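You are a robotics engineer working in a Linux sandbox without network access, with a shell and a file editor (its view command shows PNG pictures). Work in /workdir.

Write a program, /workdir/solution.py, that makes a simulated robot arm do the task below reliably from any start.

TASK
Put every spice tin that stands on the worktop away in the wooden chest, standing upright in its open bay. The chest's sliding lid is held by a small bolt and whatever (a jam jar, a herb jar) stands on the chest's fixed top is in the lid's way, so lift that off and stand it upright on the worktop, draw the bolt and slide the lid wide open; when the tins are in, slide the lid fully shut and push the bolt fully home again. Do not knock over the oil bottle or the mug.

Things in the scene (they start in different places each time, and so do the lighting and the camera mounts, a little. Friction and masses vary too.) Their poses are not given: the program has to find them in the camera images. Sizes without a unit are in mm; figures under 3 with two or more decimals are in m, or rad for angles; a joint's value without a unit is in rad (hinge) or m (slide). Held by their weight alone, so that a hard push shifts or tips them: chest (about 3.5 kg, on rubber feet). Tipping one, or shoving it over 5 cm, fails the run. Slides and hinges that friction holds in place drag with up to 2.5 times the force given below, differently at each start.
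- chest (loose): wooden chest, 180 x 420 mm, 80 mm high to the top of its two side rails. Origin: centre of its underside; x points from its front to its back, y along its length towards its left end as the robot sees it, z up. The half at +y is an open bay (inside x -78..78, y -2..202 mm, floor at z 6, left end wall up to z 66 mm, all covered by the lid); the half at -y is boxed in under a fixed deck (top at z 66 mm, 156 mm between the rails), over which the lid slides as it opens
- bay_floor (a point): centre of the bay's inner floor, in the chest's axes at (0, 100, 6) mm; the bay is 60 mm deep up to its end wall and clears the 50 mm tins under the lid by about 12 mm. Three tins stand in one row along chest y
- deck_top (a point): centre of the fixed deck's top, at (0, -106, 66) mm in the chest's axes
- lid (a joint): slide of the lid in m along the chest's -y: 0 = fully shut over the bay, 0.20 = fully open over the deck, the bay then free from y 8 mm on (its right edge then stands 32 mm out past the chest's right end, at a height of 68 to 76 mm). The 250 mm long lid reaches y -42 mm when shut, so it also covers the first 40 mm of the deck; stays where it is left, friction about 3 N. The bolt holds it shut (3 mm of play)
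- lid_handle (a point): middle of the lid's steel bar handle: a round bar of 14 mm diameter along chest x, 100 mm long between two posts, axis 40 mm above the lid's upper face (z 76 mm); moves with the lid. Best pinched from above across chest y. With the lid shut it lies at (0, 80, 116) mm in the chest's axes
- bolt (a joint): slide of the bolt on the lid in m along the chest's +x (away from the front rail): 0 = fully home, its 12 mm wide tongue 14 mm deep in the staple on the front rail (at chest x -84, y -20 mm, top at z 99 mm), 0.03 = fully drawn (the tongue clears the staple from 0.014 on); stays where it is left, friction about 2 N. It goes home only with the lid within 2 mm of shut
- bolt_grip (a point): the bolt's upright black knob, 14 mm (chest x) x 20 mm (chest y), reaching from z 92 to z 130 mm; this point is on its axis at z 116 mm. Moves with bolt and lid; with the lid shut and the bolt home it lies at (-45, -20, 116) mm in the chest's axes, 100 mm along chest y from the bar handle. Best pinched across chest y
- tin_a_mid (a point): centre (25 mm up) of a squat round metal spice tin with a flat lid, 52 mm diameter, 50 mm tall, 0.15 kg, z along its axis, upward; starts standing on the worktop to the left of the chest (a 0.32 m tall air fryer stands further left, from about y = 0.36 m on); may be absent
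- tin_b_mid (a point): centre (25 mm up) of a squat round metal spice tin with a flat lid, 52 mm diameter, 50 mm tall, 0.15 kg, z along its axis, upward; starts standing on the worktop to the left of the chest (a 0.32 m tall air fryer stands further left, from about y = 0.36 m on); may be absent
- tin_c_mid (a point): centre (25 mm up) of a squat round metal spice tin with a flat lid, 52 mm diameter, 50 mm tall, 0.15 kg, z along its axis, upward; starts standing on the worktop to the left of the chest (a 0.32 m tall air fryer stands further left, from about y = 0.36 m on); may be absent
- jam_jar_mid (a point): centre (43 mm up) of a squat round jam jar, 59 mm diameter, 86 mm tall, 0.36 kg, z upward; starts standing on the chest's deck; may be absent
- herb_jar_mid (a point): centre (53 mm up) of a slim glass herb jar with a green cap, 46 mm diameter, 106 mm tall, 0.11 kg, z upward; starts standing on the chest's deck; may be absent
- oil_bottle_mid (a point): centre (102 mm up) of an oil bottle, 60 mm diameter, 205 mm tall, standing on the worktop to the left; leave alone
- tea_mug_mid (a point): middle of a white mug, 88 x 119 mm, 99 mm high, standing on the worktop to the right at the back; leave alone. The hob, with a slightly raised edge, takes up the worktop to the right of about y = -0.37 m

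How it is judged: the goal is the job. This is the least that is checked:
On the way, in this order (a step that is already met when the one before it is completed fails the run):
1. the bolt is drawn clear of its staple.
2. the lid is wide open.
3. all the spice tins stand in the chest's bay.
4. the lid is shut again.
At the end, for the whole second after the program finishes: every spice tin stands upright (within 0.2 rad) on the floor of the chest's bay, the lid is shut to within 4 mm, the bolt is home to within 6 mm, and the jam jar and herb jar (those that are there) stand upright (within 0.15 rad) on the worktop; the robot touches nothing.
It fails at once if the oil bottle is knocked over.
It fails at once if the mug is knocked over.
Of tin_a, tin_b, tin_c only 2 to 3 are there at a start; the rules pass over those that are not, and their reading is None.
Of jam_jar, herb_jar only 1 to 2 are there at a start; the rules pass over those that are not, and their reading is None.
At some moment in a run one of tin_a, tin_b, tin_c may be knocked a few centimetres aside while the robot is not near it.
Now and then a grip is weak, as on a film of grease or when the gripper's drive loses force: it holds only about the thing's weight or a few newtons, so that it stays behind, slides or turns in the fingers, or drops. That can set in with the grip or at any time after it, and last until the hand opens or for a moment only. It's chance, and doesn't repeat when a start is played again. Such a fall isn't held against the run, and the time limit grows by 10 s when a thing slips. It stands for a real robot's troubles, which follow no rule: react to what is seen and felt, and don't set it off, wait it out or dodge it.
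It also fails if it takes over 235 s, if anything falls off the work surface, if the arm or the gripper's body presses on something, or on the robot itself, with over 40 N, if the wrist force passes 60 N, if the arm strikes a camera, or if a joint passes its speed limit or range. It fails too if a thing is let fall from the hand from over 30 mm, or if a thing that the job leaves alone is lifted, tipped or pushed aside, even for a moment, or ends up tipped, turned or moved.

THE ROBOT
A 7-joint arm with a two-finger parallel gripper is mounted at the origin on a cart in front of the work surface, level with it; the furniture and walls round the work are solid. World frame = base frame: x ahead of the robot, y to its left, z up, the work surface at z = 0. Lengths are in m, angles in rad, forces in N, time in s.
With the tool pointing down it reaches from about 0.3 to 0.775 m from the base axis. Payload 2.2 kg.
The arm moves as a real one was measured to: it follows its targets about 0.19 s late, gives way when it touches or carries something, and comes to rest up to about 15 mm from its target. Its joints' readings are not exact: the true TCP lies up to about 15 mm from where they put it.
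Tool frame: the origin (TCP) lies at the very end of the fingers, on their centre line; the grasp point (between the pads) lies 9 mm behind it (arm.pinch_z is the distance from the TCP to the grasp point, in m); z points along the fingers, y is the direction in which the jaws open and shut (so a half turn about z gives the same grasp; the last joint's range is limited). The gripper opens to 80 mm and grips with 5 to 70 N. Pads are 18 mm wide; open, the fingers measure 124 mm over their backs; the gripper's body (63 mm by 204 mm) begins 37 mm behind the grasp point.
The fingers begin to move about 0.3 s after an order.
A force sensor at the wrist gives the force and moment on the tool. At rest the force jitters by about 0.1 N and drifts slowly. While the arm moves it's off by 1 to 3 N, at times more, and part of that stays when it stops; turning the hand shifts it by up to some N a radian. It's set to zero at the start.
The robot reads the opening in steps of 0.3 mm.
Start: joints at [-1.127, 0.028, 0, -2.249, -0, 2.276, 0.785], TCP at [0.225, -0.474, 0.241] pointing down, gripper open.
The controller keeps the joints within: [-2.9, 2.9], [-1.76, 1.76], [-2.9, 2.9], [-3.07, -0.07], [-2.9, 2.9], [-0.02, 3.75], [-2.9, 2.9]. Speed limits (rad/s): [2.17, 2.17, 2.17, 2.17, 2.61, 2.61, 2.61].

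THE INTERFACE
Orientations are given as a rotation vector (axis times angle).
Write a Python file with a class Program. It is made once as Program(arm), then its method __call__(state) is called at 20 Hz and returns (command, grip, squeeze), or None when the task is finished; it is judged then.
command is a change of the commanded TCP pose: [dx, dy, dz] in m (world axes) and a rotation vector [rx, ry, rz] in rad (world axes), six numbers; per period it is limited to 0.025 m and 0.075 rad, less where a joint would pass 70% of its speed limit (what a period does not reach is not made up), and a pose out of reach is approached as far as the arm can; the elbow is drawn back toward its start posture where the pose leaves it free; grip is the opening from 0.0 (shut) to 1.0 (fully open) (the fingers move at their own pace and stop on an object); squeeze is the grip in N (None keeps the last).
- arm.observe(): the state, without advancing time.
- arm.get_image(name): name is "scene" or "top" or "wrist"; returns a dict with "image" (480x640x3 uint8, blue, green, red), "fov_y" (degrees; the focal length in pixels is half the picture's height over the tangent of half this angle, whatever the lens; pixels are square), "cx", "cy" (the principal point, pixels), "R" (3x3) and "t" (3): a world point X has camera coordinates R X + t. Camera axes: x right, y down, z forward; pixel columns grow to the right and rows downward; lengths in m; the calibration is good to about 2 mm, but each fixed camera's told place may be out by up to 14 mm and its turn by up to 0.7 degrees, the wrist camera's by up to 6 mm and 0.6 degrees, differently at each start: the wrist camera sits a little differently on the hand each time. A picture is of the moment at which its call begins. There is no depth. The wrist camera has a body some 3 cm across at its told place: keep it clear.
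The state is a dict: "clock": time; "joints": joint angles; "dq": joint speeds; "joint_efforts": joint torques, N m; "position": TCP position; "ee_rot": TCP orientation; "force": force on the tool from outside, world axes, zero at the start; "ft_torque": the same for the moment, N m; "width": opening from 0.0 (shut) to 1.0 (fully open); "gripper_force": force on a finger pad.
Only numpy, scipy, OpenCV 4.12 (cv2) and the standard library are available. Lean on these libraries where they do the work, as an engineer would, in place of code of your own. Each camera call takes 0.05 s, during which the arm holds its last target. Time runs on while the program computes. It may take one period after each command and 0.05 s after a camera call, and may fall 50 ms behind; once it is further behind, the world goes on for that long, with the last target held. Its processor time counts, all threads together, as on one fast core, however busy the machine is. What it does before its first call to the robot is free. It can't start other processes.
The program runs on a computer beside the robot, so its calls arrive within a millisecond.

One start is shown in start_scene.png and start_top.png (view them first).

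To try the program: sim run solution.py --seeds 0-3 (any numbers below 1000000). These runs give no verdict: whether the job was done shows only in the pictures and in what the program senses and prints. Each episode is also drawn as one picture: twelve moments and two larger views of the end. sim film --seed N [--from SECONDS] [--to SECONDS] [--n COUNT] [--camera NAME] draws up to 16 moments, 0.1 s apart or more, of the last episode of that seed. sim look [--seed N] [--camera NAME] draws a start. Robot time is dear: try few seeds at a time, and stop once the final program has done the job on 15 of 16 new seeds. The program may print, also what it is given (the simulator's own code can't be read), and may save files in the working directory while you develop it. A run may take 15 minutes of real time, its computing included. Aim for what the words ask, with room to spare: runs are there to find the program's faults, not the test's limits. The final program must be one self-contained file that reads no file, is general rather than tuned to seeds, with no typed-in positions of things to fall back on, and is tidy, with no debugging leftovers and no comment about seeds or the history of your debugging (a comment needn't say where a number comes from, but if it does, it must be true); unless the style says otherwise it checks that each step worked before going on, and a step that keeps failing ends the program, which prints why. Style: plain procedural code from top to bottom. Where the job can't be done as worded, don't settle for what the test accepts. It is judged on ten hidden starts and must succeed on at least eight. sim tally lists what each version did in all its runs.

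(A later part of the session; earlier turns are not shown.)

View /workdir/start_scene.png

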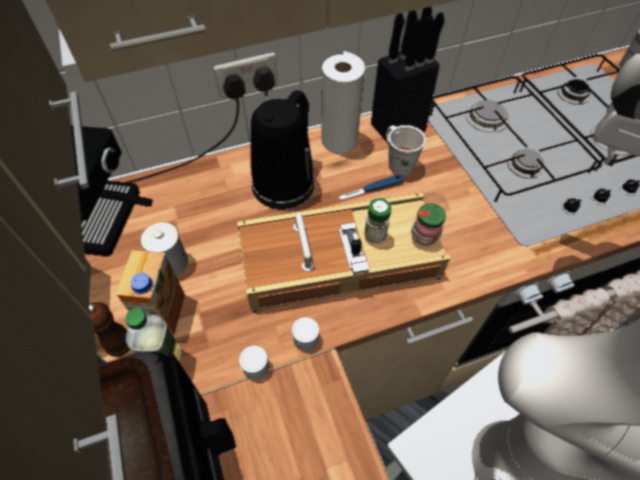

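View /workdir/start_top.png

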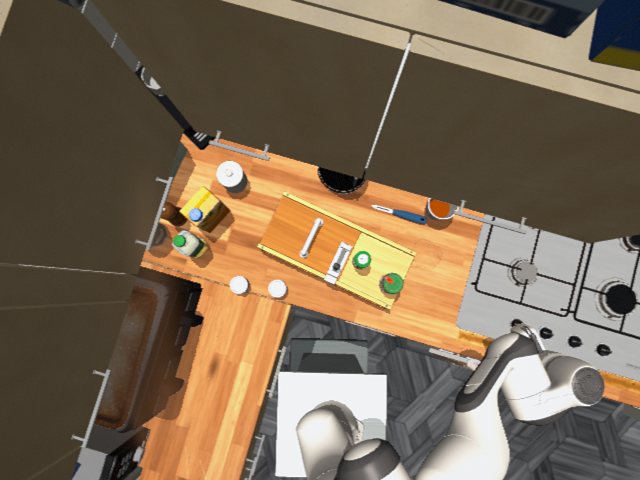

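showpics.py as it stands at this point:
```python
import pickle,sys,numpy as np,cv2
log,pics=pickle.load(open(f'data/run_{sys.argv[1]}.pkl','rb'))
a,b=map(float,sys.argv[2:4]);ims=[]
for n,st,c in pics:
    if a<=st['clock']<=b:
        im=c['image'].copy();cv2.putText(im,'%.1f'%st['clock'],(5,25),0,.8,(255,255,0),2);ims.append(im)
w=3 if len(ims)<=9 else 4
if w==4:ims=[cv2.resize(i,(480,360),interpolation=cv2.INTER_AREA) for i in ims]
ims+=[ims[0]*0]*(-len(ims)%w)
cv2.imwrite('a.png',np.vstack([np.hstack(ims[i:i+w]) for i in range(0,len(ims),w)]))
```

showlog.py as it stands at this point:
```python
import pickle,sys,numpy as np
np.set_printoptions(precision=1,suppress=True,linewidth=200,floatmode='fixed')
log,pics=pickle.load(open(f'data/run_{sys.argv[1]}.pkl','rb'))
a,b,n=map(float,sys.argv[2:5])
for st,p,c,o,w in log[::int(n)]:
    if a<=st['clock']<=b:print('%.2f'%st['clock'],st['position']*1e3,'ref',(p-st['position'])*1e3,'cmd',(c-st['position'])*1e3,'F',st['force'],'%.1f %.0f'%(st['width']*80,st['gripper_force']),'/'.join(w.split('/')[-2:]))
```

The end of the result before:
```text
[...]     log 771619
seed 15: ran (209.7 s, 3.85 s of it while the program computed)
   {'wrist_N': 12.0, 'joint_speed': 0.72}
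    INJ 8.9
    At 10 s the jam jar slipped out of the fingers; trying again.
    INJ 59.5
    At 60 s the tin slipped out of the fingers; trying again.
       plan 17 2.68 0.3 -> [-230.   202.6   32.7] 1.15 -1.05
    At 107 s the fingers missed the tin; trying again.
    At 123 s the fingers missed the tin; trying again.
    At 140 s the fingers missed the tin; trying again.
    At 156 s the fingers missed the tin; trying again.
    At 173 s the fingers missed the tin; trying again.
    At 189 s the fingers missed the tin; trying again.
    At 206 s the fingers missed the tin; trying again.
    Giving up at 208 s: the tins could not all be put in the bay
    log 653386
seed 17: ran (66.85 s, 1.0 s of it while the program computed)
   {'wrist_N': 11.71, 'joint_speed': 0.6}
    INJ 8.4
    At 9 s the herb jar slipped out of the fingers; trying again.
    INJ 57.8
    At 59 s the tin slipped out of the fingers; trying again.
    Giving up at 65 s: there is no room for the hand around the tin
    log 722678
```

```bash
cd /workdir; awk '/^seed/{n=0} /INJ 5/{n=32} n>0{print;n--}' o.txt | grep -v chest; for k in 771619 653386 722678; do cp data/run_$k.pkl data/k2_$k.pkl; done; python3 showpics.py 771619 55 116; mv a.png b.png; python3 showpics.py 653386 60 115; mv a.png c.png; python3 showpics.py 722678 55 115; python3 -c "
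import cv2,numpy as np
cv2.imwrite('a.png',np.vstack([cv2.imread('a.png'),cv2.imread('c.png')]))"; python3 showlog.py 726684 65.5 69 3
```

View /workdir/b.png

View /workdir/a.png

```text
    INJ 56.6
    At 57 s the tin slipped out of the fingers; trying again.
      tins 61.5 [array([-219.2,  272.2]), array([-174.9,  145.4])]
       tin 64.0 [ 0.1  5.5 -3. ] [-177.   150.4   22. ] [-0.9  0.4  0. ] [0.4, 1.0]
       plan 17 2.73 0 -> [-217.9  176.1   37.5] 1.09 -1.13
       grip 74.6 [ 0.9  1.4 -1.7] 0.94 [ 0.9  0.5 -1.5] 51.0 40
       down 84.0 [  0.7   0.4 -10.3] 51.0
      tins 92.5 [array([-209.3,  154.4]), array([-219.2,  272.2])]
       tin 96.4 [ 0.6  5.8 -1. ] [-211.1  160.    24. ] [0. 0. 1.] [1.0]
       plan 20 -1.36 0 -> [ -0. 166.  40.] -1.72 0.0
       grip 102.7 [-1.1  1.9 -2. ] 1.0 [-0.2 28.1  0. ] 0.8 0
    At 103 s the fingers missed the tin; trying again.
      tins 108.8 [array([-195.9,  153.6]), array([-219.2,  272.2])]
       tin 112.7 [ 0.4  6.4 -1. ] [-198.1  159.7   24. ] [0. 0. 1.] [1.0]
       plan 23 -1.06 0 -> [ -0. 166.  40.] -1.72 0.0
    At 116 s the hand bumped into something; trying again.
      tins 122.5 [array([-194.7,  160.7]), array([-219.2,  272.2])]
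       tin 126.4 [-0.5  5.5 -1. ] [-197.4  165.6   24. ] [0. 0. 1.] [1.0]
       plan 19 -1.14 0 -> [ -0. 166.  40.] -1.72 0.0
       grip 132.7 [-1.3  2.  -2.1] 1.0 [-0.2 28.1  0.4] 0.8 0
    At 133 s the fingers missed the tin; trying again.
      tins 138.8 [array([-176.6,  164.3]), array([-219.2,  272.2])]
       tin 142.7 [ 0.6  6.7 -0.7] [-178.7  170.6   24.3] [0. 0. 1.] [1.0]
       plan 20 -1.0 0 -> [ -0. 166.  40.] -1.72 0.0
    At 146 s the hand bumped into something; trying again.
      tins 152.4 [array([-172.7,  170.3]), array([-219.2,  272.2])]
       tin 156.3 [-0.2  5.2 -0.7] [-174.9  175.    24.3] [0. 0. 1.] [1.0]
       plan 19 -1.0 0 -> [ -0. 166.  40.] -1.72 0.0
    At 160 s the hand bumped into something; trying again.
      tins 166.1 [array([-169. ,  171.9]), array([-219.2,  272.2])]
       tin 169.9 [ 0.7  5.9 -0.6] [-170.8  177.6   24.4] [0. 0. 1.] [1.0]
       plan 18 -1.01 0 -> [ -0. 166.  40.] -1.72 0.0
    INJ 59.5
    At 60 s the tin slipped out of the fingers; trying again.
      tins 64.4 [array([-51.3, 253.7]), array([-225.3,  187.5])]
       tin 67.2 [ 2.5  9.7 -1.3] [-226.8  197.5   23.7] [-0.9  0.4  0. ] [0.37, 1.0]
       plan 17 2.68 0.3 -> [-230.   202.6   32.7] 1.15 -1.05
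       grip 78.3 [ 0.7 -2.3 -0.1] 1.0 [ 0.2  0.2 -0.1] 51.0 40
       down 88.3 [ 1.2  0.9 -8.2] 51.0
      tins 96.8 [array([-220.5,  191.7]), array([-51.3, 253.7])]
       tin 100.8 [0.7 9.6 0.3] [-223.7  200.8   25.3] [0. 0. 1.] [0.93]
       plan 34 -1.35 0 -> [  0. 166.  40.] -1.71 0.0
       grip 107.0 [-1.4  0.7 -1.1] 0.87 [-0.5 33.3  0. ] 0.8 0
    At 107 s the fingers missed the tin; trying again.
      tins 113.2 [array([-215. ,  194.1]), array([-51.3, 253.7])]
       tin 117.3 [1.1 8.  0.5] [-217.2  201.9   25.5] [0. 0. 1.] [0.91]
       plan 35 -1.36 0 -> [  0. 166.  40.] -1.71 0.0
       grip 123.5 [-1.3  0.6 -1.1] 0.87 [-0.4 33.4  0. ] 0.8 0
    At 123 s the fingers missed the tin; trying again.
      tins 129.7 [array([-208.7,  194.6]), array([-51.3, 253.7])]
       tin 133.7 [1.5 8.5 0.6] [-210.7  203.1   25.6] [0. 0. 1.] [0.91]
       plan 31 -1.37 0 -> [  0. 166.  40.] -1.71 0.0
       grip 139.9 [-1.3  0.6 -1.1] 0.85 [-0.5 33.3  0. ] 0.8 0
    At 140 s the fingers missed the tin; trying again.
      tins 146.1 [array([-201.4,  197.8]), array([-51.3, 253.7])]
       tin 150.1 [0.2 6.9 0.8] [-203.9  204.2   25.8] [0. 0. 1.] [0.9]
       plan 27 -1.38 0 -> [  0. 166.  40.] -1.71 0.0
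       grip 156.3 [-1.3  0.8 -1.3] 0.87 [ 0.  33.9  0.3] 0.8 0
    At 156 s the fingers missed the tin; trying again.
      tins 162.6 [array([-196.9,  197.5]), array([-51.3, 253.7])]
       tin 166.6 [0.9 7.9 0.5] [-199.2  205.1   25.5] [0. 0. 1.] [0.94]
       plan 25 -1.39 0 -> [  0. 166.  40.] -1.71 0.0
       grip 172.8 [-1.   0.4 -0.8] 0.85 [-0.6 32.9 -0. ] 0.8 0
    At 173 s the fingers missed the tin; trying again.
    INJ 57.8
    At 59 s the tin slipped out of the fingers; trying again.
      tins 62.7 [array([-208.4,  229.6]), array([-211.2,  172.4])]
       tin 65.3 [-0.2  8.8 -2.5] [-214.6  180.5   22.5] [-0.8  0.6 -0. ] [0.32, 0.87]
    Giving up at 65 s: there is no room for the hand around the tin
    log 722678
65.51 [378.2 210.1 104.3] ref [-5.6 -1.8 26.8] cmd [-15.5  -1.9  31.5] F [ 0.1 -0.2 -1.9] 51.0 40 stow_next/transfer
65.66 [374.4 209.1 120.7] ref [-1.8 -0.8 17.5] cmd [-11.4  -1.0  22.2] F [ 0.1  0.0 -1.9] 51.3 23 stow_next/transfer
65.81 [372.1 208.1 131.7] ref [0.5 0.2 5.7] cmd [-8.2  0.3 11.2] F [-0.1  0.5 -0.6] 51.3 17 carry/move
65.96 [371.6 207.9 136.8] ref [ 1.0  0.4 -3.5] cmd [-7.2  0.9  1.4] F [-0.2 -0.2 -1.4] 51.3 17 carry/move
66.11 [370.8 207.5 136.5] ref [  1.8   0.8 -12.1] cmd [-5.5  1.6 -8.3] F [-0.1 -0.2 -1.6] 51.3 17 carry/move
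66.26 [368.3 206.3 133.4] ref [  4.3   2.0 -22.3] cmd [ -0.8   3.9 -20.5] F [ 0.0 -0.2 -1.3] 51.3 17 carry/move
66.41 [366.9 205.9 125.2] ref [  5.7   2.4 -30.0] cmd [  3.2   5.4 -30.1] F [ 0.3 -0.1 -1.3] 51.3 17 carry/move
66.56 [368.2 207.0 110.4] ref [  4.3   1.3 -31.6] cmd [  3.2   4.5 -32.3] F [ 0.2  0.0 -1.4] 51.3 17 carry/move
66.71 [367.6 207.0  91.6] ref [  5.0   1.3 -27.1] cmd [  5.8   4.8 -27.3] F [ 0.0  0.4 -1.1] 51.3 17 carry/move
66.86 [366.7 206.4  74.3] ref [  5.9   1.9 -20.3] cmd [  9.2   6.3 -20.2] F [-0.2 -0.3 -1.9] 51.3 17 carry/move
67.01 [368.6 206.9  61.6] ref [  4.0   1.4 -13.3] cmd [  8.3   6.2 -13.4] F [-0.1  0.3 -1.6] 51.3 17 carry/move
67.16 [371.2 208.1  52.7] ref [ 1.4  0.2 -6.0] cmd [ 5.6  4.9 -6.5] F [ 0.1 -0.2 -1.7] 51.3 17 carry/move
67.31 [372.3 208.8  47.4] ref [ 0.3 -0.5 -2.5] cmd [ 4.2  3.7 -2.5] F [ 0.0  0.1 -1.9] 51.3 17 carry/lower_to_touch
67.46 [372.6 209.0  45.4] ref [-0.0 -0.7 -3.2] cmd [ 3.8  3.2 -2.7] F [-0.1 -0.1 -1.4] 51.3 17 carry/lower_to_touch
67.61 [372.9 209.1  44.5] ref [-0.3 -0.8 -4.9] cmd [ 3.3  2.8 -5.4] F [ 0.0  0.1 -1.6] 51.3 17 carry/lower_to_touch
67.76 [372.8 208.9  42.4] ref [-0.3 -0.6 -5.6] cmd [ 3.3  2.8 -6.9] F [ 0.1 -0.4 -1.4] 51.3 17 carry/lower_to_touch
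67.91 [372.2 208.4  39.0] ref [ 0.3 -0.1 -4.9] cmd [ 4.1  3.3 -6.4] F [ 0.3  0.2 -1.3] 51.3 17 carry/lower_to_touch
68.06 [372.1 208.4  36.5] ref [ 0.4 -0.1 -5.1] cmd [ 4.5  3.4 -7.1] F [-1.0 -0.7  1.5] 51.3 17 carry/lower_to_touch
68.21 [372.8 208.8  35.9] ref [-0.2 -0.5 -7.2] cmd [  3.6   2.7 -10.8] F [-0.7 -0.4  2.2] 51.3 17 carry/lower_to_touch
68.36 [372.9 208.8  33.5] ref [-0.3 -0.5 -7.5] cmd [  3.3   2.5 -12.6] F [-0.4 -0.3  1.8] 51.3 17 carry/lower_to_touch
68.51 [372.9 208.7  29.6] ref [-0.3 -0.4 -6.3] cmd [  3.2   2.4 -11.9] F [-0.4 -0.3  1.6] 51.3 17 carry/lower_to_touch
68.66 [373.0 208.7  25.5] ref [0.0 0.0 0.0] cmd [0.0 0.0 0.0] F [-0.3 -0.9  1.8] 51.3 17 let_go/set_fingers
68.81 [372.9 208.5  23.1] ref [0.0 0.2 2.5] cmd [0.0 0.2 2.5] F [0.1 0.1 0.4] 51.3 17 let_go/set_fingers
68.96 [373.0 208.5  23.1] ref [0.0 0.2 2.5] cmd [0.0 0.2 2.5] F [0.2 0.0 0.7] 51.3 17 let_go/set_fingers
```

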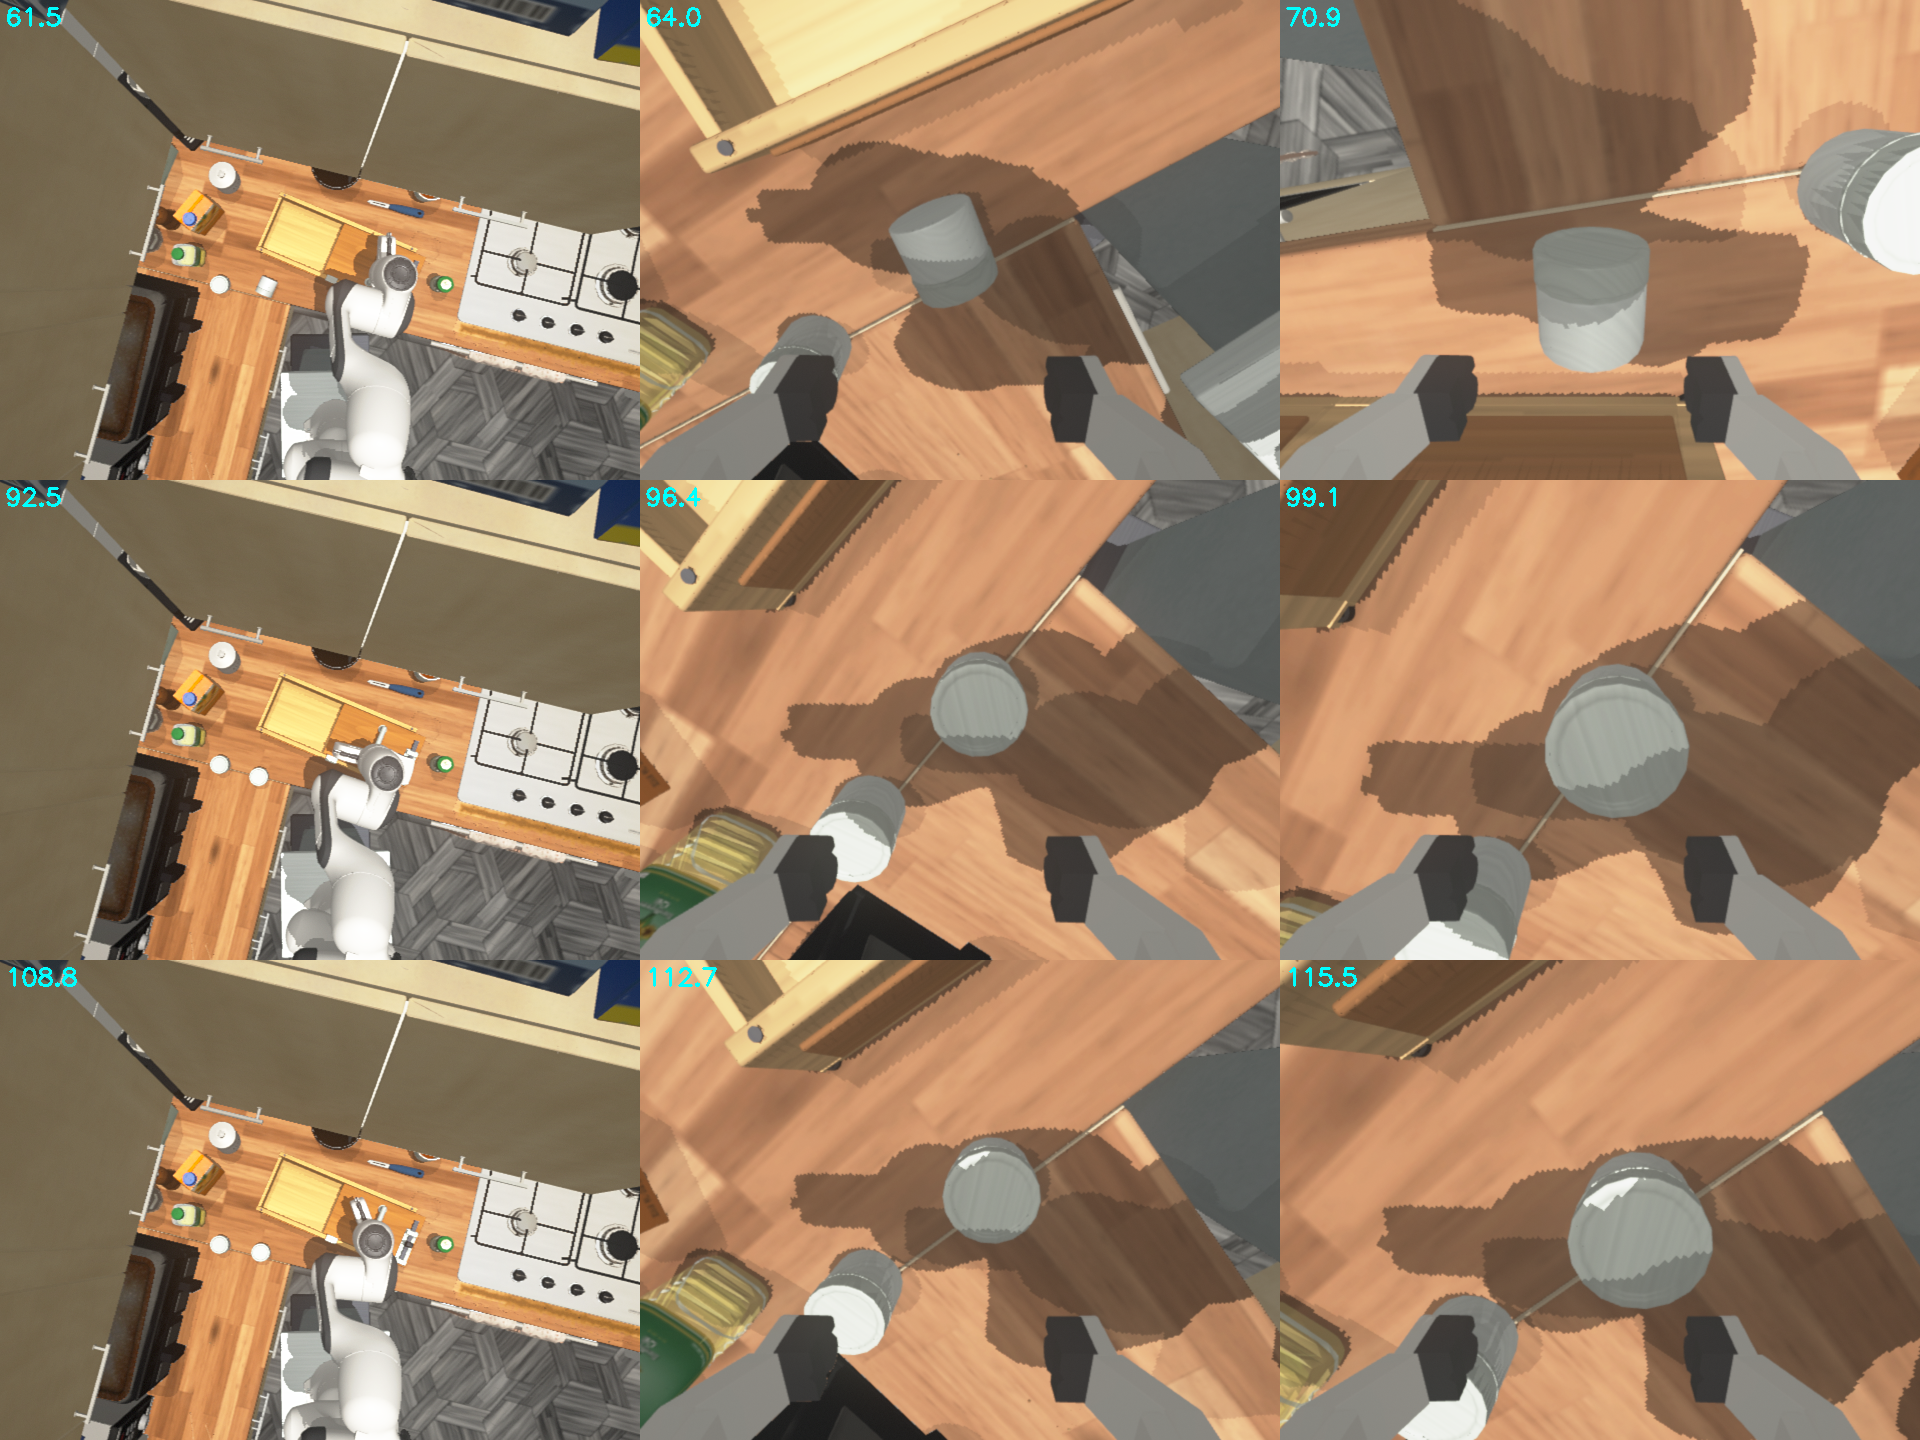

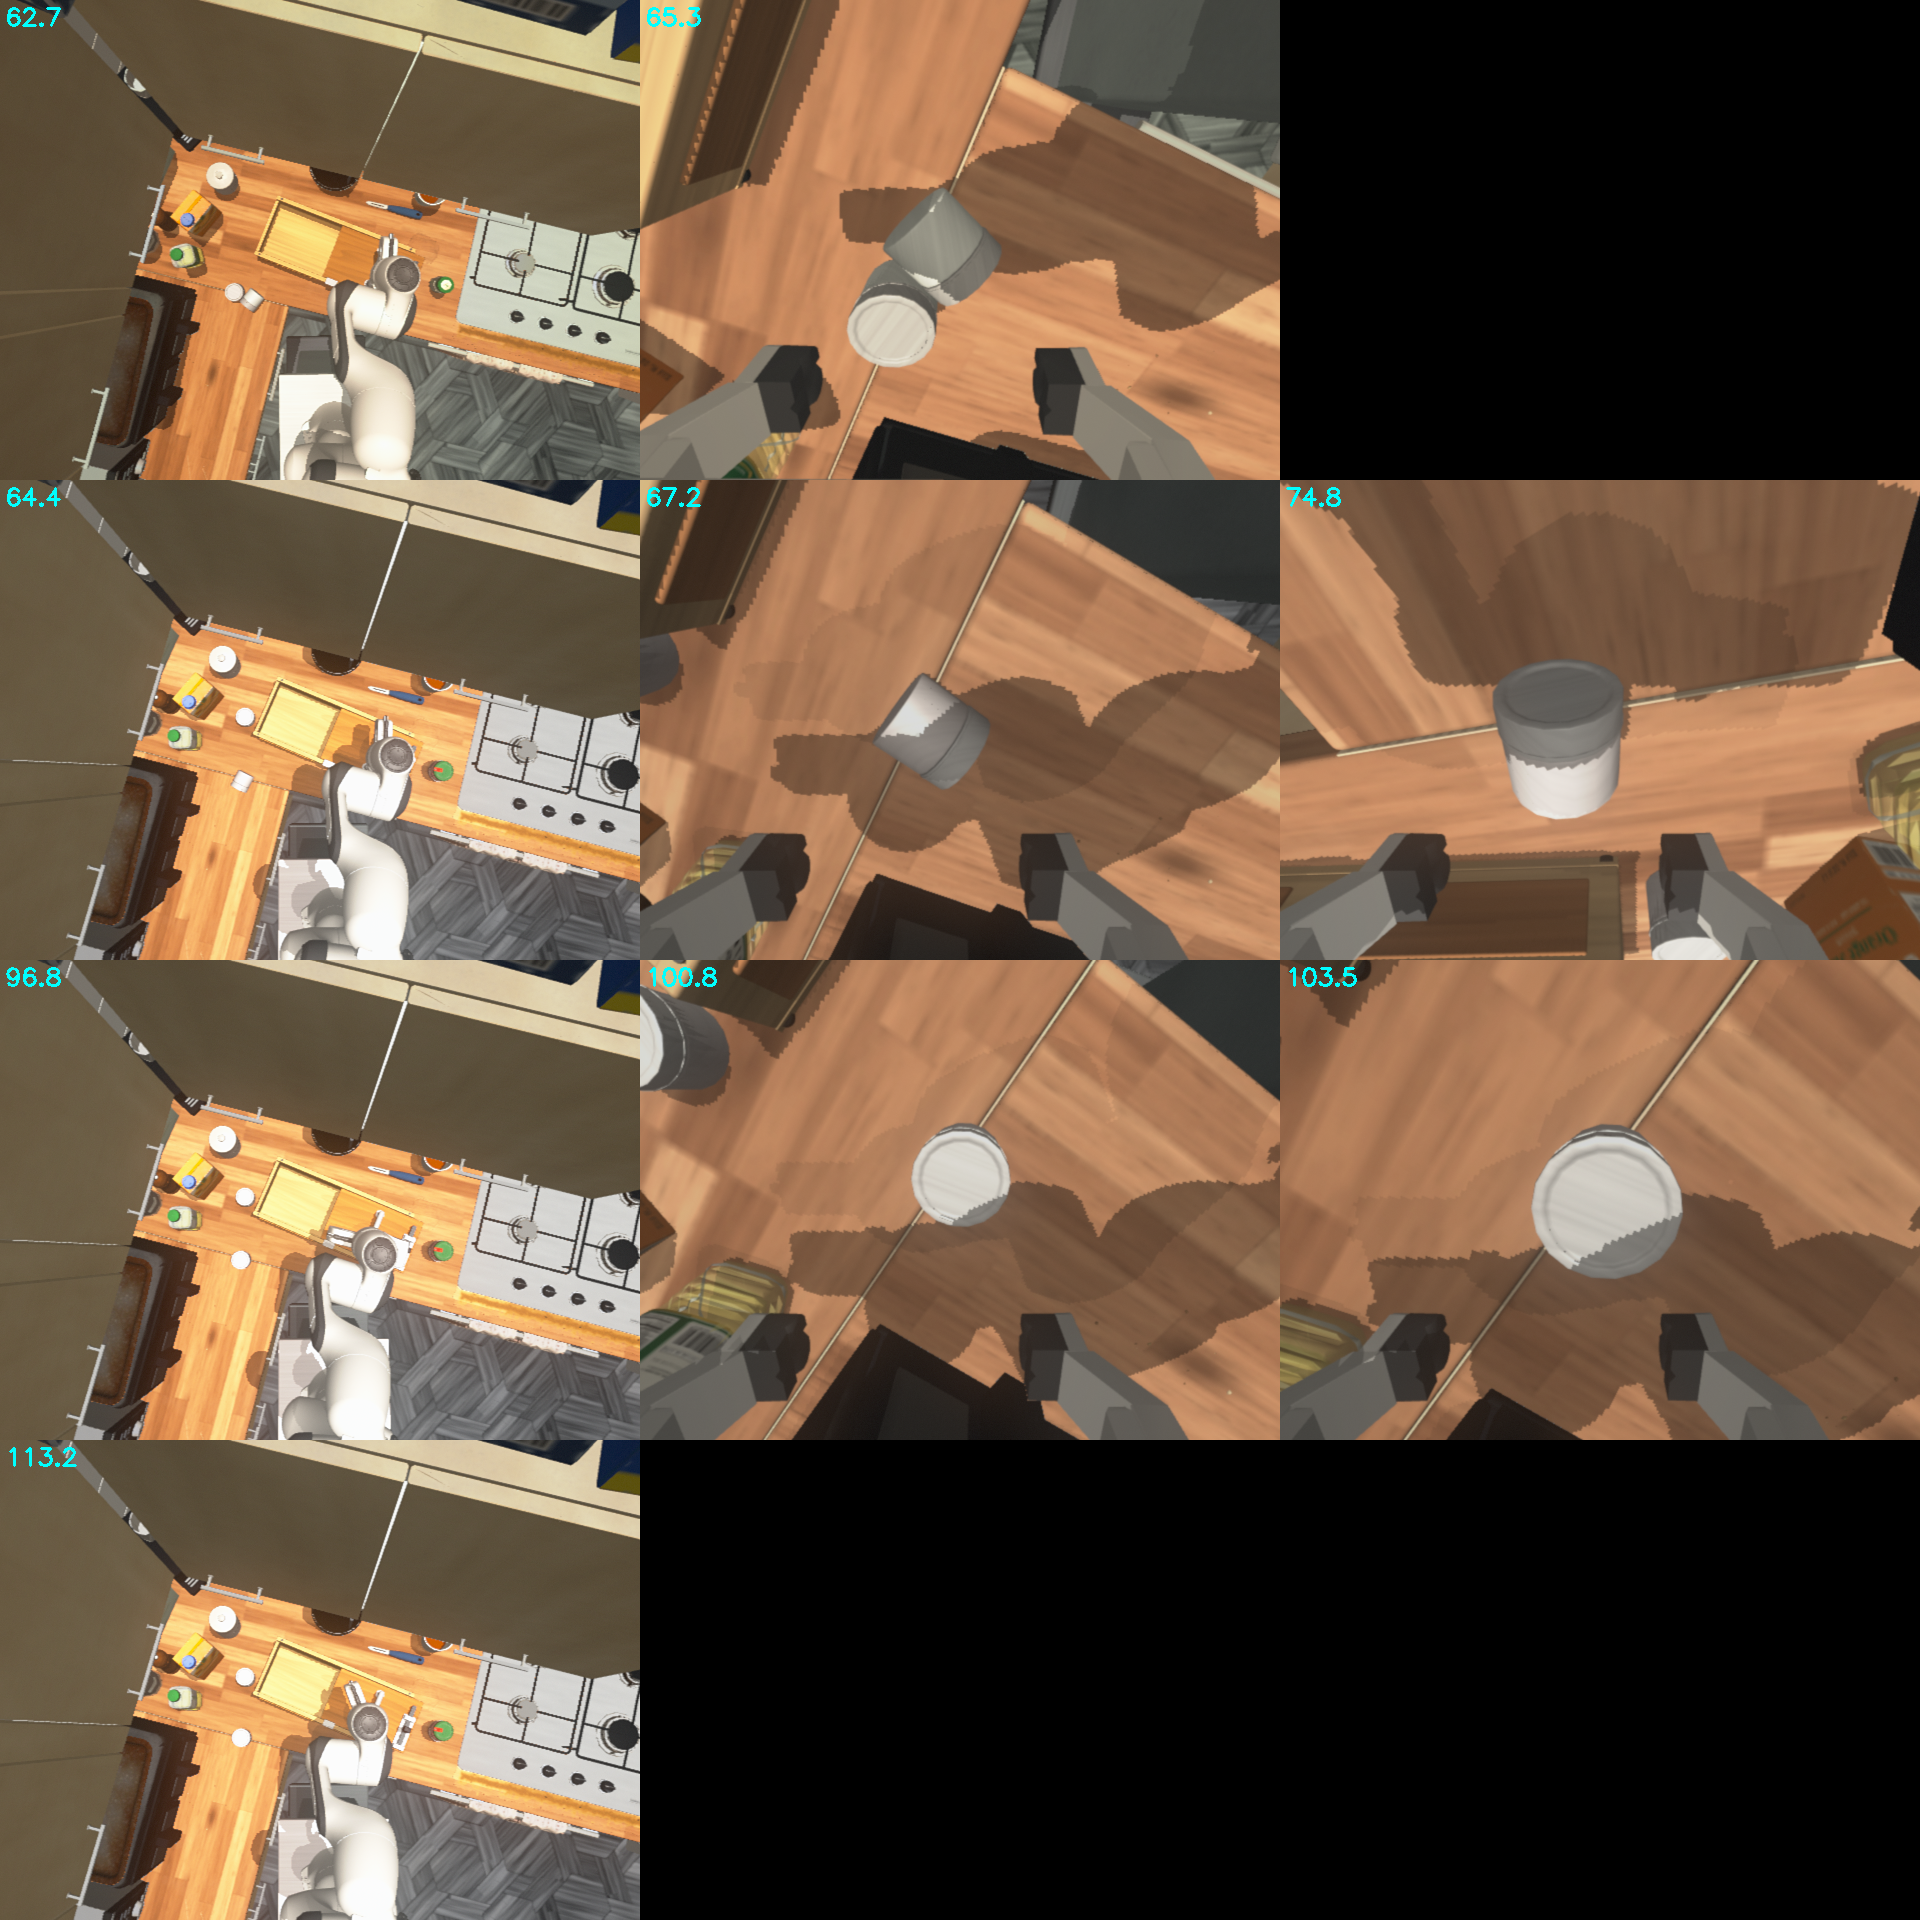

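```bash
cd /workdir; python3 - <<'E'
import pickle,numpy as np
np.set_printoptions(precision=2,suppress=True,linewidth=200)
log,_=pickle.load(open('data/k2_771619.pkl','rb'))
for s,p,c,o,w in log[::8]:
    if 64<s['clock']<93:print('%.1f'%s['clock'],s['position'],((p-s['position'])*1e3).round(),((c-p)*1e3).round(),s['joints'],abs(s['dq']).max().round(2),abs(s['dq']).argmax(),np.linalg.norm(s['force']).round(),w[-25:])
E
```

```text
64.6 [0.41 0.19 0.14] [-1.  1.  2.] [ 2.  3. -1.] [ 0.28  0.04  0.14 -2.56 -0.01  2.6   2.01] 0.01 2 0.0 xt/transfer/grip/go_above
65.0 [0.41 0.19 0.14] [-1.  1.  2.] [1. 4. 1.] [ 0.3   0.04  0.13 -2.56 -0.01  2.6   2.01] 0.05 0 1.0 xt/transfer/grip/go_above
65.4 [0.41 0.19 0.14] [-1. -0.  2.] [1. 3. 3.] [ 0.31  0.04  0.11 -2.56 -0.01  2.6   1.94] 0.34 6 0.0 xt/transfer/grip/go_above
65.8 [0.41 0.19 0.14] [-1. -0.  2.] [-0.  3.  4.] [ 0.32  0.04  0.1  -2.56 -0.01  2.6   1.75] 0.64 6 0.0 xt/transfer/grip/go_above
66.2 [0.41 0.19 0.14] [-2. -0.  0.] [-2.  2.  5.] [ 0.33  0.04  0.1  -2.56 -0.01  2.6   1.43] 0.95 6 1.0 xt/transfer/grip/go_above
66.6 [0.41 0.19 0.14] [-2. -0. -0.] [-4.  2.  5.] [ 0.34  0.04  0.09 -2.56 -0.01  2.6   1.  ] 1.18 6 1.0 xt/transfer/grip/go_above
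67.0 [0.41 0.19 0.14] [-3. -0. -0.] [-6.  1.  4.] [ 0.35  0.04  0.09 -2.56 -0.01  2.6   0.5 ] 1.3 6 1.0 xt/transfer/grip/go_above
67.4 [0.41 0.19 0.14] [-2. -0. -0.] [-7. -0.  4.] [ 0.35  0.04  0.08 -2.57 -0.01  2.6  -0.02] 1.3 6 1.0 xt/transfer/grip/go_above
67.8 [0.41 0.19 0.14] [-1.  0. -0.] [-8. -0.  4.] [ 0.36  0.03  0.08 -2.57 -0.01  2.6  -0.52] 1.17 6 1.0 xt/transfer/grip/go_above
68.2 [0.41 0.19 0.14] [-0.  0.  0.] [-8. -0.  4.] [ 0.37  0.03  0.07 -2.57 -0.    2.6  -0.94] 0.92 6 1.0 xt/transfer/grip/go_above
68.6 [0.41 0.19 0.14] [-0.  0.  0.] [-8. -0.  4.] [ 0.38  0.03  0.07 -2.57 -0.    2.6  -1.25] 0.62 6 2.0 xt/transfer/grip/go_above
69.0 [0.4  0.19 0.14] [-0.  0.  0.] [-8. -1.  4.] [ 0.39  0.03  0.06 -2.57 -0.    2.6  -1.43] 0.3 6 1.0 xt/transfer/grip/go_above
69.4 [0.4  0.19 0.14] [-0. -0.  0.] [-8. -1.  5.] [ 0.39  0.03  0.05 -2.57 -0.    2.6  -1.5 ] 0.06 6 2.0 xt/transfer/grip/go_above
69.8 [0.4  0.19 0.14] [-0. -0. -2.] [-8. -1.  5.] [ 0.4   0.03  0.05 -2.57 -0.    2.6  -1.5 ] 0.01 2 1.0 w_next/transfer/grip/move
70.2 [0.4  0.19 0.13] [  4.   2. -34.] [-5.  1. -0.] [ 0.4   0.04  0.04 -2.58 -0.    2.62 -1.5 ] 0.25 5 1.0 w_next/transfer/grip/move
70.6 [0.4  0.19 0.09] [ 6.  3. -3.] [ 1.  4. -0.] [ 0.41  0.16  0.04 -2.59 -0.    2.74 -1.5 ] 0.21 1 2.0 w_next/transfer/grip/move
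71.0 [0.41 0.19 0.09] [-1. -1. -2.] [-0.  3. -0.] [ 0.42  0.18  0.03 -2.57 -0.    2.75 -1.5 ] 0.01 0 1.0 w_next/transfer/grip/move
71.4 [0.41 0.19 0.08] [ -0.  -0. -14.] [-1.  3. -3.] [ 0.42  0.19  0.02 -2.57 -0.    2.75 -1.5 ] 0.09 5 1.0 w_next/transfer/grip/move
71.8 [0.4  0.19 0.06] [  2.   1. -19.] [ 1.  3. -4.] [ 0.43  0.25  0.02 -2.57 -0.    2.82 -1.49] 0.22 1 2.0 w_next/transfer/grip/move
72.2 [0.4  0.19 0.03] [ 2.  1. -8.] [ 3.  4. -5.] [ 0.44  0.34  0.01 -2.54 -0.    2.88 -1.49] 0.19 1 2.0 w_next/transfer/grip/move
72.6 [0.41 0.2  0.02] [-0. -0.  2.] [ 2.  3. -3.] [ 0.44  0.38  0.   -2.53 -0.    2.9  -1.49] 0.01 0 1.0 w_next/transfer/grip/move
73.0 [0.41 0.2  0.02] [-1. -0.  2.] [ 2.  3. -1.] [ 0.45  0.38  0.   -2.53 -0.    2.91 -1.49] 0.01 2 1.0 w_next/transfer/grip/move
73.4 [0.41 0.2  0.02] [-1. -0.  2.] [1. 2. 0.] [ 0.45  0.38  0.   -2.53 -0.    2.91 -1.49] 0.0 2 1.0 w_next/transfer/grip/move
73.8 [0.41 0.2  0.02] [-1. -0.  2.] [-0.  2.  2.] [ 0.45  0.38  0.   -2.53 -0.    2.91 -1.49] 0.0 6 1.0 w_next/transfer/grip/move
74.2 [0.41 0.2  0.02] [-1. -0.  2.] [-0.  2.  2.] [ 0.45  0.38  0.   -2.53 -0.    2.91 -1.49] 0.0 2 1.0 transfer/grip/set_fingers
74.6 [0.41 0.2  0.02] [-1. -0.  2.] [-0.  1.  2.] [ 0.45  0.38 -0.   -2.53 -0.    2.91 -1.49] 0.0 0 1.0 w_tins/stow_next/transfer
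75.0 [0.41 0.2  0.02] [-2. -1. 19.] [-2.  1.  5.] [ 0.45  0.38 -0.   -2.53 -0.    2.91 -1.49] 0.05 1 2.0 w_tins/stow_next/transfer
75.4 [0.41 0.2  0.05] [-4. -2. 36.] [-7. -2.  8.] [ 0.45  0.29 -0.   -2.54 -0.    2.84 -1.49] 0.39 1 2.0 w_tins/stow_next/transfer
75.8 [0.41 0.2  0.11] [-2. -1. 23.] [-9. -3.  7.] [ 0.45  0.12 -0.   -2.56 -0.    2.69 -1.49] 0.36 1 1.0 w_tins/stow_next/transfer
76.2 [0.4  0.19 0.14] [1. 0. 2.] [-8. -2.  6.] [ 0.45  0.03 -0.   -2.57 -0.    2.61 -1.49] 0.09 1 2.0 w_tins/stow_next/transfer
76.6 [0.4  0.19 0.14] [ 1.  1. -0.] [-7. -1.  6.] [ 0.45  0.03 -0.   -2.57 -0.    2.6  -1.49] 0.01 5 2.0 /stow_next/transfer/carry
77.0 [0.4  0.19 0.14] [3. 3. 1.] [-4.  1.  6.] [ 0.45  0.03 -0.   -2.57  0.01  2.59 -1.49] 0.14 4 2.0 /stow_next/transfer/carry
77.4 [0.4  0.2  0.15] [ 2.  3. -4.] [-1.  2.  3.] [ 0.45  0.03 -0.01 -2.55  0.1   2.53 -1.48] 0.3 4 2.0 /stow_next/transfer/carry
77.8 [0.4  0.2  0.14] [ 0.  3. -1.] [1. 3. 2.] [ 0.44  0.05 -0.01 -2.51  0.25  2.47 -1.46] 0.45 4 2.0 /stow_next/transfer/carry
78.2 [0.4  0.21 0.14] [-2.  3.  0.] [1. 3. 3.] [ 0.4   0.08 -0.01 -2.48  0.46  2.41 -1.45] 0.62 4 2.0 /stow_next/transfer/carry
78.6 [0.4  0.21 0.14] [-6.  2. -1.] [-3.  2.  2.] [ 0.37  0.09 -0.01 -2.49  0.74  2.38 -1.45] 0.79 4 2.0 /stow_next/transfer/carry
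79.0 [0.39 0.22 0.14] [-4.  2.  5.] [-5.  1.  6.] [ 0.34  0.09 -0.01 -2.54  1.1   2.38 -1.54] 0.96 4 2.0 /stow_next/transfer/carry
79.4 [0.39 0.22 0.14] [-2.  1.  2.] [-6.  0.  9.] [ 0.33  0.06 -0.   -2.62  1.49  2.38 -1.69] 0.96 4 2.0 /stow_next/transfer/carry
79.8 [0.38 0.23 0.14] [0. 2. 0.] [-4.  0.  9.] [ 0.33  0.04 -0.   -2.69  1.84  2.34 -1.85] 0.76 4 2.0 /stow_next/transfer/carry
80.2 [0.38 0.23 0.14] [-0.  1.  0.] [-4.  1.  9.] [ 0.33  0.04  0.   -2.73  2.09  2.29 -1.98] 0.46 4 2.0 /stow_next/transfer/carry
80.6 [0.38 0.23 0.14] [-0.  1. -0.] [-4.  1.  9.] [ 0.33  0.04  0.01 -2.76  2.21  2.25 -2.04] 0.17 4 3.0 /stow_next/transfer/carry
81.0 [0.38 0.23 0.14] [-0.  1. -1.] [-4.  2.  9.] [ 0.33  0.04  0.01 -2.76  2.24  2.25 -2.06] 0.0 2 3.0 /stow_next/transfer/carry
81.4 [0.38 0.23 0.14] [-0.  1. -9.] [-5.  3.  8.] [ 0.33  0.04  0.01 -2.76  2.24  2.25 -2.06] 0.02 6 3.0 _next/transfer/carry/move
81.8 [0.38 0.23 0.13] [  6.  -1. -34.] [-0.  2.  2.] [ 0.33  0.08  0.01 -2.77  2.26  2.21 -2.11] 0.29 1 2.0 _next/transfer/carry/move
82.2 [0.38 0.23 0.09] [  3.  -0. -25.] [6. 1. 1.] [ 0.31  0.24  0.01 -2.71  2.29  2.14 -2.2 ] 0.43 1 3.0 _next/transfer/carry/move
82.6 [0.38 0.23 0.06] [-1.  1. -3.] [4. 3. 2.] [ 0.28  0.35  0.02 -2.67  2.3   2.11 -2.26] 0.1 1 3.0 sfer/carry/lower_to_touch
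83.0 [0.38 0.23 0.05] [-1. -0. -6.] [3. 2. 0.] [ 0.25  0.37  0.05 -2.66  2.31  2.1  -2.28] 0.09 0 2.0 sfer/carry/lower_to_touch
83.4 [0.38 0.23 0.04] [ 0.  0. -4.] [ 3.  3. -1.] [ 0.21  0.4   0.07 -2.65  2.31  2.1  -2.3 ] 0.09 1 3.0 sfer/carry/lower_to_touch
83.8 [0.38 0.23 0.04] [-0. -0. -4.] [ 3.  3. -1.] [ 0.18  0.43  0.1  -2.63  2.31  2.1  -2.32] 0.08 0 3.0 sfer/carry/lower_to_touch
84.2 [0.38 0.23 0.04] [-1.  0. -0.] [0. 0. 0.] [ 0.15  0.44  0.12 -2.63  2.31  2.09 -2.34] 0.07 0 2.0 ansfer/let_go/set_fingers
84.6 [0.39 0.23 0.04] [-2.  0.  0.] [-1.  0. -1.] [ 0.13  0.44  0.14 -2.63  2.31  2.09 -2.34] 0.05 0 1.0 next/transfer/let_go/move
85.0 [0.38 0.23 0.04] [-1. -2. 23.] [-2. -2.  4.] [ 0.11  0.44  0.16 -2.63  2.31  2.11 -2.35] 0.12 1 1.0 next/transfer/let_go/move
85.4 [0.39 0.23 0.06] [-3. -1.  4.] [-6. -3.  5.] [ 0.11  0.34  0.18 -2.66  2.31  2.15 -2.3 ] 0.18 1 1.0 transfer/let_go/rise/move
85.8 [0.38 0.23 0.08] [-1.  1. 41.] [-6. -2.  9.] [ 0.11  0.28  0.19 -2.69  2.28  2.17 -2.24] 0.32 1 2.0 transfer/let_go/rise/move
86.2 [0.39 0.23 0.15] [-5. -1. 26.] [-13.  -3.   8.] [ 0.13  0.04  0.2  -2.74  2.22  2.26 -2.05] 0.68 1 1.0 transfer/let_go/rise/move
86.6 [0.38 0.23 0.18] [ 5.  0. -5.] [-8. -3.  2.] [ 0.17 -0.11  0.19 -2.8   2.19  2.3  -1.94] 0.09 2 1.0 ow_tins/top_view/go_above
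87.0 [0.38 0.23 0.18] [ 5. -3. -3.] [-4. -1. -1.] [ 0.19 -0.11  0.16 -2.8   2.19  2.31 -1.94] 0.07 5 1.0 ow_tins/top_view/go_above
87.4 [0.38 0.22 0.17] [  4. -11.   3.] [-0. -0.  1.] [ 0.21 -0.1   0.14 -2.79  2.19  2.37 -1.93] 0.25 5 1.0 ow_tins/top_view/go_above
87.8 [0.39 0.19 0.17] [  1. -20.   5.] [-2. -1.  7.] [ 0.23 -0.13  0.13 -2.78  2.25  2.51 -1.89] 0.47 5 1.0 ow_tins/top_view/go_above
88.2 [0.39 0.15 0.18] [  5. -26.  -0.] [-1. -1.  7.] [ 0.23 -0.19  0.13 -2.78  2.29  2.73 -1.79] 0.6 5 1.0 ow_tins/top_view/go_above
88.6 [0.4  0.1  0.18] [  7. -32.  -5.] [ 2. -2.  2.] [ 0.22 -0.19  0.13 -2.73  2.27  2.97 -1.6 ] 0.86 6 1.0 ow_tins/top_view/go_above
89.0 [0.41 0.05 0.18] [ -0. -38.  -4.] [-1. -5. -3.] [ 0.27 -0.15  0.05 -2.73  1.79  3.13 -1.  ] 1.81 6 1.0 ow_tins/top_view/go_above
89.4 [0.42 0.03 0.17] [ -2. -69.   1.] [-10. -22.  -2.] [ 0.16 -0.14  0.1  -2.82  1.1   3.15 -0.26] 1.86 6 1.0 ow_tins/top_view/go_above
89.8 [ 0.42 -0.02  0.18] [  7. -67.  -0.] [-15. -31.  -2.] [-0.33 -0.2   0.37 -2.84  0.49  2.94  0.35] 0.94 4 1.0 ow_tins/top_view/go_above
90.2 [ 0.42 -0.06  0.18] [ 11. -54.  -4.] [ -8. -38.  -5.] [-0.49 -0.21  0.41 -2.78  0.28  2.8   0.59] 0.38 6 0.0 ow_tins/top_view/go_above
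90.6 [ 0.43 -0.09  0.18] [  6. -35.  -1.] [ -5. -42.  -7.] [-0.52 -0.15  0.34 -2.71  0.2   2.73  0.66] 0.18 2 1.0 ow_tins/top_view/go_above
91.0 [ 0.43 -0.1   0.17] [  1. -29.   1.] [ -4. -42.  -6.] [-0.51 -0.12  0.3  -2.68  0.17  2.7   0.69] 0.1 2 1.0 ow_tins/top_view/go_above
91.4 [ 0.43 -0.1   0.17] [  1. -29.   0.] [ -4. -42.  -6.] [-0.47 -0.12  0.26 -2.68  0.16  2.7   0.7 ] 0.09 2 1.0 ow_tins/top_view/go_above
91.8 [ 0.43 -0.1   0.17] [  0. -29.   0.] [ -3. -42.  -6.] [-0.43 -0.11  0.22 -2.67  0.15  2.7   0.71] 0.08 2 0.0 ow_tins/top_view/go_above
92.2 [ 0.43 -0.1   0.17] [  0. -29.   0.] [ -3. -42.  -6.] [-0.4  -0.11  0.19 -2.67  0.15  2.7   0.71] 0.07 2 0.0 ow_tins/top_view/go_above
92.9 [ 0.43 -0.09  0.17] [ -0. -28.  -0.] [ -3. -42.  -6.] [-0.37 -0.11  0.16 -2.67  0.14  2.7   0.72] 0.01 0 0.0 w_tins/stow_next/go_above
```

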